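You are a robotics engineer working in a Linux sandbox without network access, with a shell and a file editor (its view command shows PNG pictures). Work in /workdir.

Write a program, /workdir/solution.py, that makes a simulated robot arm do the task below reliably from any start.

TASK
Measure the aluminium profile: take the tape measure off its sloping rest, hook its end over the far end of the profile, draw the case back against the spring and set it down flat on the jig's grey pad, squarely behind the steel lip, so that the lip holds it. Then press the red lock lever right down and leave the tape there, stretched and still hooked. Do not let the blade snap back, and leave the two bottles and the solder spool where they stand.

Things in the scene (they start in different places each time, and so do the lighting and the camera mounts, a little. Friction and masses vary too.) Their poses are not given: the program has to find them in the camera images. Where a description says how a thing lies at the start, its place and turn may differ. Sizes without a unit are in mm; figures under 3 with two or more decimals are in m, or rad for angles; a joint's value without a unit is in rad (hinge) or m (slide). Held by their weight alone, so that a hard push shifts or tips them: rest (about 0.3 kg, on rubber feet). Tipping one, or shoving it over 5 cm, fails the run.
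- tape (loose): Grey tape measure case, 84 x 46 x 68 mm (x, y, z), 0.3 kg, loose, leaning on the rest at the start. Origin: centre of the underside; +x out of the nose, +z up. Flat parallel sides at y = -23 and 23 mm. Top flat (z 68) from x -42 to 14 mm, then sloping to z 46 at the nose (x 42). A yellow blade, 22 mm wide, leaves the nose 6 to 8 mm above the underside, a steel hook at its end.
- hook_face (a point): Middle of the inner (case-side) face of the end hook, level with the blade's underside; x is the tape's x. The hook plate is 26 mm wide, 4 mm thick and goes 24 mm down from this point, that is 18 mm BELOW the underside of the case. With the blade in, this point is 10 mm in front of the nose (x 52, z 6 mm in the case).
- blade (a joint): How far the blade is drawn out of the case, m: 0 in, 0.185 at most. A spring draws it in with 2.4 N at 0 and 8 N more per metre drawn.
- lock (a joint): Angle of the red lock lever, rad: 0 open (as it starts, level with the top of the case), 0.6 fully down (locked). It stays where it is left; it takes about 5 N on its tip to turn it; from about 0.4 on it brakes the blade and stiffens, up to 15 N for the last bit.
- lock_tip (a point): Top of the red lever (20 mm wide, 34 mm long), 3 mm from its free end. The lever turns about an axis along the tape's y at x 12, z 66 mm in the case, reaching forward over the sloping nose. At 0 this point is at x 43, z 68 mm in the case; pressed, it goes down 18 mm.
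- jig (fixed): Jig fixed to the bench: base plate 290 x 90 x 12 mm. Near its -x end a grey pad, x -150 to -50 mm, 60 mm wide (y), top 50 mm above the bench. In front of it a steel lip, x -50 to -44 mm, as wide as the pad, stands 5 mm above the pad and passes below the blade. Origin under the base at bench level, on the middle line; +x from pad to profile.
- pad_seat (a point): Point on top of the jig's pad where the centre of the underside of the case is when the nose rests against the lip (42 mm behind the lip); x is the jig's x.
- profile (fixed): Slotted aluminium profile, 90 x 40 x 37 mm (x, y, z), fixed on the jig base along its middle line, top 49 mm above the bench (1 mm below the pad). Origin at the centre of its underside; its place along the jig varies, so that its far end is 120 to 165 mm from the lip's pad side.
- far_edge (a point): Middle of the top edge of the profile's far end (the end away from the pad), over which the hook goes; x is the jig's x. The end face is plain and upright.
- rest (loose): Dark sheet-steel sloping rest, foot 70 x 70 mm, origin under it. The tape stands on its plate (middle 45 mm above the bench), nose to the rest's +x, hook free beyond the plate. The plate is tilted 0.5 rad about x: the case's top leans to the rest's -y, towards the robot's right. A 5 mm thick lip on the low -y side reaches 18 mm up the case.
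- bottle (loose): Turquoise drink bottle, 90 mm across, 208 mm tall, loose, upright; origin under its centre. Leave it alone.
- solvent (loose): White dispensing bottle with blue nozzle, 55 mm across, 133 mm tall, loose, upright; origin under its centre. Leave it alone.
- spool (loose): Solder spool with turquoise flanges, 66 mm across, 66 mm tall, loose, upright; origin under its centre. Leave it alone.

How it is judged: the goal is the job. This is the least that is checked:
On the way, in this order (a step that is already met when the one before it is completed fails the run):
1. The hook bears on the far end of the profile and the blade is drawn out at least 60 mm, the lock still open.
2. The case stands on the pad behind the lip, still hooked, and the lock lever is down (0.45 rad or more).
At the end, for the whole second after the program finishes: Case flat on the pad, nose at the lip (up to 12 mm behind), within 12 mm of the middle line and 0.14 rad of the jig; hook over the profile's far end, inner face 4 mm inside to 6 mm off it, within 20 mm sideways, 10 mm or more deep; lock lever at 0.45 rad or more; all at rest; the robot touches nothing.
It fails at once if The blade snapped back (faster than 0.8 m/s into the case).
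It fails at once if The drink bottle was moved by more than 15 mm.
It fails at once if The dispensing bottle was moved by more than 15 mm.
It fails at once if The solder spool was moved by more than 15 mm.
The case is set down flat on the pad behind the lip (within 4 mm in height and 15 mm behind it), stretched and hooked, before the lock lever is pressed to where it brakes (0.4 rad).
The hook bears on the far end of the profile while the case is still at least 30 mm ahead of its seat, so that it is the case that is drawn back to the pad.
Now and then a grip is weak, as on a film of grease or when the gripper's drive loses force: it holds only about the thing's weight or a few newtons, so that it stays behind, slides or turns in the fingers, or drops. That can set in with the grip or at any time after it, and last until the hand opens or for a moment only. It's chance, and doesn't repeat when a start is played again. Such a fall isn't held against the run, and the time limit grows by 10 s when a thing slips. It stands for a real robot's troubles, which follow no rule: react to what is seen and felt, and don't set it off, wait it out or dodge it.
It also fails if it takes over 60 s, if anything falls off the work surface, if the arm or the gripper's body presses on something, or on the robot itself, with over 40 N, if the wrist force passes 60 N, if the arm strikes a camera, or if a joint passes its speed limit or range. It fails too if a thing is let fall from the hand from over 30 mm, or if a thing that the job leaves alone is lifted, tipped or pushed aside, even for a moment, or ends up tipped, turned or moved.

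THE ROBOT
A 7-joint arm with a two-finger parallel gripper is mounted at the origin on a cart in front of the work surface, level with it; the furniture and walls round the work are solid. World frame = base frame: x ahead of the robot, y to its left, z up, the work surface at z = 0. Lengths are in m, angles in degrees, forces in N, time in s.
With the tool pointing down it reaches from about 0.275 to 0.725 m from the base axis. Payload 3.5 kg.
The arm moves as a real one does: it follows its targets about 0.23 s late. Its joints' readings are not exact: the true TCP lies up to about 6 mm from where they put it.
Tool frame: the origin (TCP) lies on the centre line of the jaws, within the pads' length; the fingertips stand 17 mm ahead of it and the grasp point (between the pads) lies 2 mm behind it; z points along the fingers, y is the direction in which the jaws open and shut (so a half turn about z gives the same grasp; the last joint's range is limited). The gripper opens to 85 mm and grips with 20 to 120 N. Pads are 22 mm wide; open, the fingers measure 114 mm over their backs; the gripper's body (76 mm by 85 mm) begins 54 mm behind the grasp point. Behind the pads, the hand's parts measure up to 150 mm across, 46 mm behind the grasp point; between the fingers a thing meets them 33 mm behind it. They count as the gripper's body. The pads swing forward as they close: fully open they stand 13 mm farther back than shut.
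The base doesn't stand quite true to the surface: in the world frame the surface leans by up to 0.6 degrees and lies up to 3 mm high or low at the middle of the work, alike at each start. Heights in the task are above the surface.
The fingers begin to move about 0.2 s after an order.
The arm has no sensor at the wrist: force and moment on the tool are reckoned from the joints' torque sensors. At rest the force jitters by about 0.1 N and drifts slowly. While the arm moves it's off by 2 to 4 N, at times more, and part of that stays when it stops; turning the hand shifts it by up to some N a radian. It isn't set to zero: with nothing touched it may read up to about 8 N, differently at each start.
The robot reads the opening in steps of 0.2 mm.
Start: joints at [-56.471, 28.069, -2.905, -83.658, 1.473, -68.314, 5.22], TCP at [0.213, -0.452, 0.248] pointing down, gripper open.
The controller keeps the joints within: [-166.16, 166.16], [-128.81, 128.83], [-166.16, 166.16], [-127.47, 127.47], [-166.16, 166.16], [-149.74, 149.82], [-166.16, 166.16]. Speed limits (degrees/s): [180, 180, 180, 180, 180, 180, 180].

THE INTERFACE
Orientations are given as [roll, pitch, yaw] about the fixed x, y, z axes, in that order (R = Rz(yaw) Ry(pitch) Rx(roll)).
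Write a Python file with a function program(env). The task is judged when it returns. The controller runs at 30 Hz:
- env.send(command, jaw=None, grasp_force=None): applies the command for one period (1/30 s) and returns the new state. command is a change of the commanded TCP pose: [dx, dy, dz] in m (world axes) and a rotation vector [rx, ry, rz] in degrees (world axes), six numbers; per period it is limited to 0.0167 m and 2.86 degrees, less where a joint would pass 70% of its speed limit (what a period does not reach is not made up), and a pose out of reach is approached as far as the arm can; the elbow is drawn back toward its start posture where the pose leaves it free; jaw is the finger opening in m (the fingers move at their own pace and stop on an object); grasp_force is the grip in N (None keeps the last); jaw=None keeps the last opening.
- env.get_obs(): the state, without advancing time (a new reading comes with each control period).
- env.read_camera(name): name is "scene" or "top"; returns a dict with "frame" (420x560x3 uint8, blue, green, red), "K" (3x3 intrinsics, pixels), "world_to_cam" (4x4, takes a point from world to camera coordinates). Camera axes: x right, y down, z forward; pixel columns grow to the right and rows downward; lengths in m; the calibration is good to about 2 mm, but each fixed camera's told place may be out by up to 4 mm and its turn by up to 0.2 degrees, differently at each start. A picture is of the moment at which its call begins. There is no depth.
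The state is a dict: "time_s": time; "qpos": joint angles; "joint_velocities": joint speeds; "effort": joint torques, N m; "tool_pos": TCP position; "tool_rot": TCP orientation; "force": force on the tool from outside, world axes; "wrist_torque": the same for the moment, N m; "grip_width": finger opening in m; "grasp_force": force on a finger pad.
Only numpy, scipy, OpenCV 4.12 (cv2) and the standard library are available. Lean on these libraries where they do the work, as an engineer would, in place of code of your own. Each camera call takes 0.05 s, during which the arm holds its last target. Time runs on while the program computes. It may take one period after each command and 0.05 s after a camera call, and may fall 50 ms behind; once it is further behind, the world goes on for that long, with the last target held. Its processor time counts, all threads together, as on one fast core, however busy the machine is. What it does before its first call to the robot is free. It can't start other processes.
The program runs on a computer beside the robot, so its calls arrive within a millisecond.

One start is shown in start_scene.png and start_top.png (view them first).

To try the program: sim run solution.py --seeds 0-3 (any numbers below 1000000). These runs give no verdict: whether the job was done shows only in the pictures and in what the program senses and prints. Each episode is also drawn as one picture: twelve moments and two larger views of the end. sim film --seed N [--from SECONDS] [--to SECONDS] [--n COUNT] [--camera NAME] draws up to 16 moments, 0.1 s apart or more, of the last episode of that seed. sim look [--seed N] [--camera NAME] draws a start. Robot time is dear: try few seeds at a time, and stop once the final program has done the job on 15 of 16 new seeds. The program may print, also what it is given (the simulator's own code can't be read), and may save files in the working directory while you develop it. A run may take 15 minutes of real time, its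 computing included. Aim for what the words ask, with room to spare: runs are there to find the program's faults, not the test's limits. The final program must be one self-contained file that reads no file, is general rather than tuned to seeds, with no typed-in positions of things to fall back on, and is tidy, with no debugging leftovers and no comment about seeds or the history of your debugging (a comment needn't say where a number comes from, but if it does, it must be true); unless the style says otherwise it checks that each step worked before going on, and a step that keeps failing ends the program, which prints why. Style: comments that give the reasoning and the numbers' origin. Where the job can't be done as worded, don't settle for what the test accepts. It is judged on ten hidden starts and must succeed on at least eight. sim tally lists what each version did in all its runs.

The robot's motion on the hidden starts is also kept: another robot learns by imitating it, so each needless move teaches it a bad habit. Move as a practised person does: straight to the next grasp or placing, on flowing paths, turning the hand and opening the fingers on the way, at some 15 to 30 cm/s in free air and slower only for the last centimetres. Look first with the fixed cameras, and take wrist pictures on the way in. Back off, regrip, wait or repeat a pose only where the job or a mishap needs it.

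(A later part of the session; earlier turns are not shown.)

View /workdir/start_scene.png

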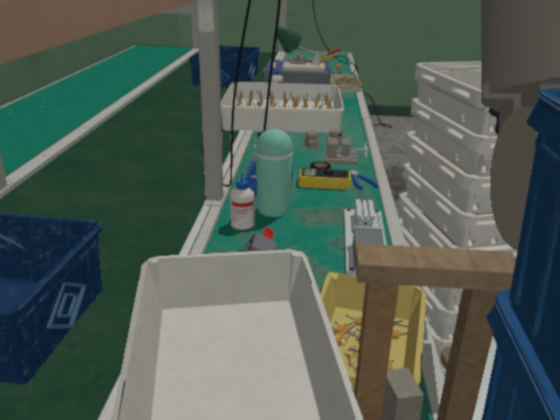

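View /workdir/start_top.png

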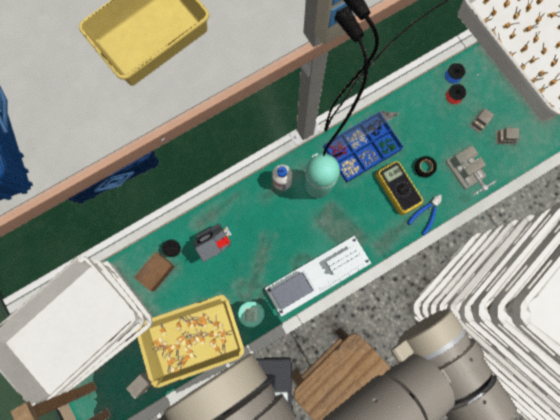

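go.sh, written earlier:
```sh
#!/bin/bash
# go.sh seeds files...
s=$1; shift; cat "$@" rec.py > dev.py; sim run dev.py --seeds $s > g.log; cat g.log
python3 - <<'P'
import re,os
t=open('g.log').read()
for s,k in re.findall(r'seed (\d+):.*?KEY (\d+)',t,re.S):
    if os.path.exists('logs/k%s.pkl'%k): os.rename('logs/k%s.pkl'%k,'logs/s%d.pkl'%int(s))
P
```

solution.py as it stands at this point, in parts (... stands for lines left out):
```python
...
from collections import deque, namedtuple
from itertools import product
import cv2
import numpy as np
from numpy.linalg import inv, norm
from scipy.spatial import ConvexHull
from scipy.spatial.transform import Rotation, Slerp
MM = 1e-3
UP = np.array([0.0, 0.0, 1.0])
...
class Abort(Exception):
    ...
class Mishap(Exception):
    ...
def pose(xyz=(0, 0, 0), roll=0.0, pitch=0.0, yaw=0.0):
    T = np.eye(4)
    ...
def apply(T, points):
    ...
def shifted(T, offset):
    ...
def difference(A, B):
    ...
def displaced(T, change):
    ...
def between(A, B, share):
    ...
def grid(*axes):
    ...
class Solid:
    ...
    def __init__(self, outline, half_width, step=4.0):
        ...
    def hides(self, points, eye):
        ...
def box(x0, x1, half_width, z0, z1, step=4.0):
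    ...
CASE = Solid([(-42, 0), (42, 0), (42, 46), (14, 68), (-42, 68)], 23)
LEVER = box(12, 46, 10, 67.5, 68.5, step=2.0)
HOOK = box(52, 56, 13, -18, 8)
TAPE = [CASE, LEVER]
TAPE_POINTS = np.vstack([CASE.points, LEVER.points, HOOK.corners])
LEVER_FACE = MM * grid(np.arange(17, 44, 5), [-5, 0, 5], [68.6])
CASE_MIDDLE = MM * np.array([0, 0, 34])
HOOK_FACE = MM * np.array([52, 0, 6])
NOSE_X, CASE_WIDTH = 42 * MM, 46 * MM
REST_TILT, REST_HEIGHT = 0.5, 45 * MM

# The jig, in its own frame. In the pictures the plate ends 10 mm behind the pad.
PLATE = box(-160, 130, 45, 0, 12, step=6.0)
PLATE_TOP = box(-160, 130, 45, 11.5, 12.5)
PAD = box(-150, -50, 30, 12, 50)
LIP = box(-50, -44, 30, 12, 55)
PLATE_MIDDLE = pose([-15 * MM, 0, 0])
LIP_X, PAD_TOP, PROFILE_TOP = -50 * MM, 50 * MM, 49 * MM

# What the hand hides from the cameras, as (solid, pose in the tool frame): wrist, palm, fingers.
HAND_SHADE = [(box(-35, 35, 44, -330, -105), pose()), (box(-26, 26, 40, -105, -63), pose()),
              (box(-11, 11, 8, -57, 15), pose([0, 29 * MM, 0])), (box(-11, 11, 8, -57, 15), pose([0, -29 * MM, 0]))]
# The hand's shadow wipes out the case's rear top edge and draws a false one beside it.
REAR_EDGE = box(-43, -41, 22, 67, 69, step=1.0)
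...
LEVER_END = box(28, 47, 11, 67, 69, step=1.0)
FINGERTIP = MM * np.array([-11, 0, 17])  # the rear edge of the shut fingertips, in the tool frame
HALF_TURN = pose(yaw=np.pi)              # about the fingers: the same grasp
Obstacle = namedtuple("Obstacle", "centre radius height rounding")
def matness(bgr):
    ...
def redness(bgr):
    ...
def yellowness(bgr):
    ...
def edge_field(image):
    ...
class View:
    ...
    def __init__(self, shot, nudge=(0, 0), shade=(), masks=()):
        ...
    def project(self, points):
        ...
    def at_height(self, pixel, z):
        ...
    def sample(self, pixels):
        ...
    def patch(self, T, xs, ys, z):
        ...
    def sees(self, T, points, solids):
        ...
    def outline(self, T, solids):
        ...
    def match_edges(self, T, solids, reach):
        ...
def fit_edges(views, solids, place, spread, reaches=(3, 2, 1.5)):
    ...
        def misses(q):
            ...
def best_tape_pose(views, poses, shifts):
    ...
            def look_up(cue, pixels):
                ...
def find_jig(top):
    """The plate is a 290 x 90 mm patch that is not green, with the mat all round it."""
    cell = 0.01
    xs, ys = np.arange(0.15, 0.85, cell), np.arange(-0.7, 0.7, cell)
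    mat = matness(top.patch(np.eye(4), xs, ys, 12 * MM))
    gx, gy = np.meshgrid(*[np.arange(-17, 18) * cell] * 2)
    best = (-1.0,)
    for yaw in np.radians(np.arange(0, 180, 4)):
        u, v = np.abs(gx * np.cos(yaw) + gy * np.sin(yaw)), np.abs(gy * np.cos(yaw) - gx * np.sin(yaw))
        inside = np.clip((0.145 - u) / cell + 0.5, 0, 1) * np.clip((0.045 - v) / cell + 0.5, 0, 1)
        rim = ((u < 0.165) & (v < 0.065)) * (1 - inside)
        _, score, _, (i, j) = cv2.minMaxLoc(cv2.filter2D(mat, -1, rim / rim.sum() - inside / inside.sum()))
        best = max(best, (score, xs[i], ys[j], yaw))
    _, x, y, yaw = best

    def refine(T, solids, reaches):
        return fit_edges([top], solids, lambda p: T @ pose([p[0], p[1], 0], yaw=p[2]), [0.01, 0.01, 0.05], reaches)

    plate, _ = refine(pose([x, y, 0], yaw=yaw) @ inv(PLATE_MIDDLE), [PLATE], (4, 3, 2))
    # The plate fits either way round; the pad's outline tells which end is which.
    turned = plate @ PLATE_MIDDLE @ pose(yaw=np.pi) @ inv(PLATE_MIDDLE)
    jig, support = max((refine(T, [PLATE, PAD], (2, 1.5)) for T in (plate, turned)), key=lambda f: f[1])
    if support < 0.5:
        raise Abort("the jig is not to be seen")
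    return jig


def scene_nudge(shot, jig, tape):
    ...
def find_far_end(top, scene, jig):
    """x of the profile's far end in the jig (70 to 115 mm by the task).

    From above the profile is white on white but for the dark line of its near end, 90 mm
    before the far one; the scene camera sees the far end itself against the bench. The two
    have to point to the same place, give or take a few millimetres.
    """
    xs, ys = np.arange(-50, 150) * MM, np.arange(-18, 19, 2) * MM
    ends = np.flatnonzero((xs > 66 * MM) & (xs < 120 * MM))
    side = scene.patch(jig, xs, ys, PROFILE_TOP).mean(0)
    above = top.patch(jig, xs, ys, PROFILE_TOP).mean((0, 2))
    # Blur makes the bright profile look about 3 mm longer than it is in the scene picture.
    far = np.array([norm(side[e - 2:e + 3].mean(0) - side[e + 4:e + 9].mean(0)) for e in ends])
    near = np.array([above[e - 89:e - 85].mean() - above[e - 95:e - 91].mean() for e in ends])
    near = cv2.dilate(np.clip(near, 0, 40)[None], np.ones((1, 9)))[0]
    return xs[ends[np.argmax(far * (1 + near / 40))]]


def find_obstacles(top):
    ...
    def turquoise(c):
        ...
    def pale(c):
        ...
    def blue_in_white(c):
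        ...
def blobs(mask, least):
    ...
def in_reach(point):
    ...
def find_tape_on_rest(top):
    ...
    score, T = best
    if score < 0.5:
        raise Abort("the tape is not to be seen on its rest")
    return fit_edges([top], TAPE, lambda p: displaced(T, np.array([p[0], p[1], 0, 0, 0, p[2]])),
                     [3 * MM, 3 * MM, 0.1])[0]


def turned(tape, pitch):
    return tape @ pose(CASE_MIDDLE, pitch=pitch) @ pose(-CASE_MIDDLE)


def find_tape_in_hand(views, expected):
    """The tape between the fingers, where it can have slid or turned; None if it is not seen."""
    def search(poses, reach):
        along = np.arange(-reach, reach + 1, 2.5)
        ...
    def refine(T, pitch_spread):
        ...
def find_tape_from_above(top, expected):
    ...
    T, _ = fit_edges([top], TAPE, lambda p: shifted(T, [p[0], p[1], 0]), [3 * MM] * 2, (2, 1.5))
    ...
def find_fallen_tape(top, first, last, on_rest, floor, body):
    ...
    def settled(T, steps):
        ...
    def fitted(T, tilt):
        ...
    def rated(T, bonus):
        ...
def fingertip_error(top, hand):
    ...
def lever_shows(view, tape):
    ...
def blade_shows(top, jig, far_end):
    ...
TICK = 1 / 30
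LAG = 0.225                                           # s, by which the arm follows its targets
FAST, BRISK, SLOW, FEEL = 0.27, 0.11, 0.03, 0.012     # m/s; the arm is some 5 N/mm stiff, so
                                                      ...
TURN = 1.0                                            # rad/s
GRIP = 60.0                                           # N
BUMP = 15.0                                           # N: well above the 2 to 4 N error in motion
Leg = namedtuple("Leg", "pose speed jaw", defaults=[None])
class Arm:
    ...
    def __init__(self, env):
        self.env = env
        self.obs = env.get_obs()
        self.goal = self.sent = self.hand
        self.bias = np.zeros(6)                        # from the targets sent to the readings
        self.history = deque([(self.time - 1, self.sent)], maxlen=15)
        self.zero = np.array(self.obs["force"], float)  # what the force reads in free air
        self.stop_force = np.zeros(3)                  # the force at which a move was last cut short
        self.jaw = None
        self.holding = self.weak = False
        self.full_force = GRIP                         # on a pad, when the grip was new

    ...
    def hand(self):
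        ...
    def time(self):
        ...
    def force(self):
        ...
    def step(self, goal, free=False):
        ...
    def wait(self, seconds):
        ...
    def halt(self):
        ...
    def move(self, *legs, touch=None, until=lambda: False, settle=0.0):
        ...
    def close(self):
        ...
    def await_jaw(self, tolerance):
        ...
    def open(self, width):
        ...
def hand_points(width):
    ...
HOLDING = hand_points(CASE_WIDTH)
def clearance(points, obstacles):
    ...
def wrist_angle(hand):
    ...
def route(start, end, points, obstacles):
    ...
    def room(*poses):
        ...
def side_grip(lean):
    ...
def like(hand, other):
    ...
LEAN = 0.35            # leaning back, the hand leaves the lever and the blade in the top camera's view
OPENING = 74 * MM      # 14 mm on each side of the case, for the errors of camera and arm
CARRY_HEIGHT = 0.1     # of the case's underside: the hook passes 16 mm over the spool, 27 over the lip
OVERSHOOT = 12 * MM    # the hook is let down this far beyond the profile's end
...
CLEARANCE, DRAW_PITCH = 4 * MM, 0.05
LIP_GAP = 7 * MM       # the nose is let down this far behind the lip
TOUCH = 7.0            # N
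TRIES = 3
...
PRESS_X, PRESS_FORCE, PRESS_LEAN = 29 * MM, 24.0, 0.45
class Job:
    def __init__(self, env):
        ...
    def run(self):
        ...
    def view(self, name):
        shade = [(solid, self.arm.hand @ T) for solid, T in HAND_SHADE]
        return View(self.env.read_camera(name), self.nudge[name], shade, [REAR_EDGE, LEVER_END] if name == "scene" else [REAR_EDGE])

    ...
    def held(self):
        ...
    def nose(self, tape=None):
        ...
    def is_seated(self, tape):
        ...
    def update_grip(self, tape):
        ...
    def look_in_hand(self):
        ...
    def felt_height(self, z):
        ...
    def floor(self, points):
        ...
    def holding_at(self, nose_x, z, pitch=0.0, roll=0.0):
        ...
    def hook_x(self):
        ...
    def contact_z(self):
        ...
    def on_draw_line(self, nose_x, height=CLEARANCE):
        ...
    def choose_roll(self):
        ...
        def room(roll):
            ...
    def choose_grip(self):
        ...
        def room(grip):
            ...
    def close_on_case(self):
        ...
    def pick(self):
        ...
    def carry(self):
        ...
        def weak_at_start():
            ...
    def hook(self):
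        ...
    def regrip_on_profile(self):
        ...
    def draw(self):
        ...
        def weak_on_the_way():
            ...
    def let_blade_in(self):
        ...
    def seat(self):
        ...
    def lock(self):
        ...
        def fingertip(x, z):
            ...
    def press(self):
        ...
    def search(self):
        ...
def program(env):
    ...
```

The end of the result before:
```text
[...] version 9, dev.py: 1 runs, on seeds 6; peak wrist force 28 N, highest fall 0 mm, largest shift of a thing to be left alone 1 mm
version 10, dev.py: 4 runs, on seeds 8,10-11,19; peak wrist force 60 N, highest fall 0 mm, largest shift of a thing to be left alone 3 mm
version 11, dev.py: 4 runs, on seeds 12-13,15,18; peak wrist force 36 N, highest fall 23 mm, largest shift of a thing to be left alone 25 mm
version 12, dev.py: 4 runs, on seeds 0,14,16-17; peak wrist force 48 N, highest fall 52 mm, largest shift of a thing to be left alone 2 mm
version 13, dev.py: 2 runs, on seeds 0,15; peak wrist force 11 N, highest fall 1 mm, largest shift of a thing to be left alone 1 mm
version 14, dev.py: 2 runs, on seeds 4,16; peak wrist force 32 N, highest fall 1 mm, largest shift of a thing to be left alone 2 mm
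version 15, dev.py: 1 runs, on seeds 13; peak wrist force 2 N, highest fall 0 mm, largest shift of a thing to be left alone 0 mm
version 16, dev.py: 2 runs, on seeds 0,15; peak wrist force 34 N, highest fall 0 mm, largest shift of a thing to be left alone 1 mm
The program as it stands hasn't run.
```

```bash
cd /workdir && sed -n 1100,1130p solution.py; grep -n "LIP\b" solution.py; python3 - <<'E'
s=open('solution.py').read()
s=s.replace("LIP = box(-50, -44, 30, 12, 55)\n","")
s=s.replace("    turned = plate @ PLATE_MIDDLE","    reverse = plate @ PLATE_MIDDLE").replace("for T in (plate, turned))","for T in (plate, reverse))")
s=s.replace('''        return View(self.env.read_camera(name), self.nudge[name], shade, [REAR_EDGE, LEVER_END] if name == "scene" else [REAR_EDGE])
''','''        masks = [REAR_EDGE, LEVER_END] if name == "scene" else [REAR_EDGE]
        return View(self.env.read_camera(name), self.nudge[name], shade, masks)
''')
s=s.replace('''before the far one; the scene camera sees the far end itself against the bench. The two
    have to point to the same place, give or take a few millimetres.''','''before the far one; the scene camera sees the far end itself against the bench. A step in
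    the scene picture counts up to double where that line confirms it to a few millimetres.''')
s=s.replace('''        self.bias = np.zeros(6)                        # from''','''        self.bias = np.zeros(6)                         # from''')
s=s.replace('''np.zeros(3)                  # the force at''','''np.zeros(3)                   # the force at''')
s=s.replace('''GRIP                         # on a pad''','''GRIP                          # on a pad''')
s=s.replace('''def turned(tape, pitch):
''','''def turned(tape, pitch):
    """The tape pitched about the case's middle, as it turns between the fingers."""
''')
open('solution.py','w').write(s)
E
awk 'length>120' solution.py; python3 -m pyflakes solution.py 2>&1 | head; cat go.sh; python3 -c "
import pickle;d=pickle.load(open('data/s000.pkl','rb'));print(type(d), d.keys() if hasattr(d,'keys') else len(d))"
```

```text
        askew = difference(self.jig, self.tape)[3:]
        at_end = -45 * MM < x - self.far_end < 25 * MM and norm(askew[:2]) < 0.12 and abs(askew[2]) < 0.4
        self.hooked = (stretched or at_end) and abs(y) < 25 * MM


def program(env):
    try:
        Job(env).run()
    except Abort as why:
        print(f"Stopped: {why}.")
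120:LIP = box(-50, -44, 30, 12, 55)
#!/bin/bash
# go.sh seeds files...
s=$1; shift; cat "$@" rec.py > dev.py; sim run dev.py --seeds $s > g.log; cat g.log
python3 - <<'P'
import re,os
t=open('g.log').read()
for s,k in re.findall(r'seed (\d+):.*?KEY (\d+)',t,re.S):
    if os.path.exists('logs/k%s.pkl'%k): os.rename('logs/k%s.pkl'%k,'logs/s%d.pkl'%int(s))
P
mkdir -p arch; n=$(ls arch | wc -l); mkdir arch/$n; cp g.log arch/$n/; for k in $(grep -oP '^seed \K\d+(?=:)' g.log); do cp logs/s$k.pkl arch/$n/ 2>/dev/null; done; echo archived $n
<class 'dict'> dict_keys(['obs', 'scene', 'top'])
```

```bash
cd /workdir && python3 - <<'E'
import pickle,solution as S,numpy as np
for i in range(0,20,3):
    d=pickle.load(open('data/s%03d.pkl'%i,'rb'))
    class E:
        def read_camera(s,n): return d[n]
        def get_obs(s): return d['obs']
    j=S.Job(E()); print(i,j.jig[:2,3].round(3),round(j.far_end,3),j.roll, j.choose_grip()[:3,3].round(3))
E
sim run solution.py --seeds 100-103
```

```text
seed 100: ran (19.15 s, 0.28 s of it while the program computed)
  peaks (forces smoothed over 0.04 s; joint_speed as a share of its limit): {'wrist_N': 28.33, 'joint_speed': 0.39}
  printed:
    Done: hooked, seated -1 mm from the middle line, lever pressed 12.2 mm to its stop.
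seed 101: ran (19.19 s, 0.42 s of it while the program computed)
  peaks (forces smoothed over 0.04 s; joint_speed as a share of its limit): {'wrist_N': 30.37, 'joint_speed': 0.4}
  printed:
    Done: hooked, seated +0 mm from the middle line, lever pressed 12.3 mm to its stop.
seed 102: ran (19.8 s, 0.43 s of it while the program computed)
  peaks (forces smoothed over 0.04 s; joint_speed as a share of its limit): {'wrist_N': 34.13, 'joint_speed': 0.26}
  printed:
    Done: hooked, seated -2 mm from the middle line, lever pressed 12.1 mm to its stop.
seed 103: ran (22.58 s, 0.28 s of it while the program computed)
  peaks (forces smoothed over 0.04 s; joint_speed as a share of its limit): {'wrist_N': 28.04, 'joint_speed': 0.4}
  printed:
    Done: hooked, seated +0 mm from the middle line, lever pressed 12.2 mm to its stop.
seed 100 drawn, picture: /workdir/pics/film_62_100.png
seed 101 drawn, picture: /workdir/pics/film_62_101.png
seed 102 drawn, picture: /workdir/pics/film_62_102.png
seed 103 drawn, picture: /workdir/pics/film_62_103.png
4 run
Traceback (most recent call last):
  File "<stdin>", line 7, in <module>
  File "/workdir/solution.py", line 740, in __init__
    self.first = View(env.read_camera("top"))
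                 ~~~~^^^^^^^^^^^^^^^^^^^^^^^^
  File "/workdir/solution.py", line 168, in __init__
    self.image = shot["frame"].astype(np.float32)
                 ~~~~^^^^^^^^^
TypeError: list indices must be integers or slices, not str
```

View /workdir/pics/film_62_100.png

View /workdir/pics/film_62_103.png

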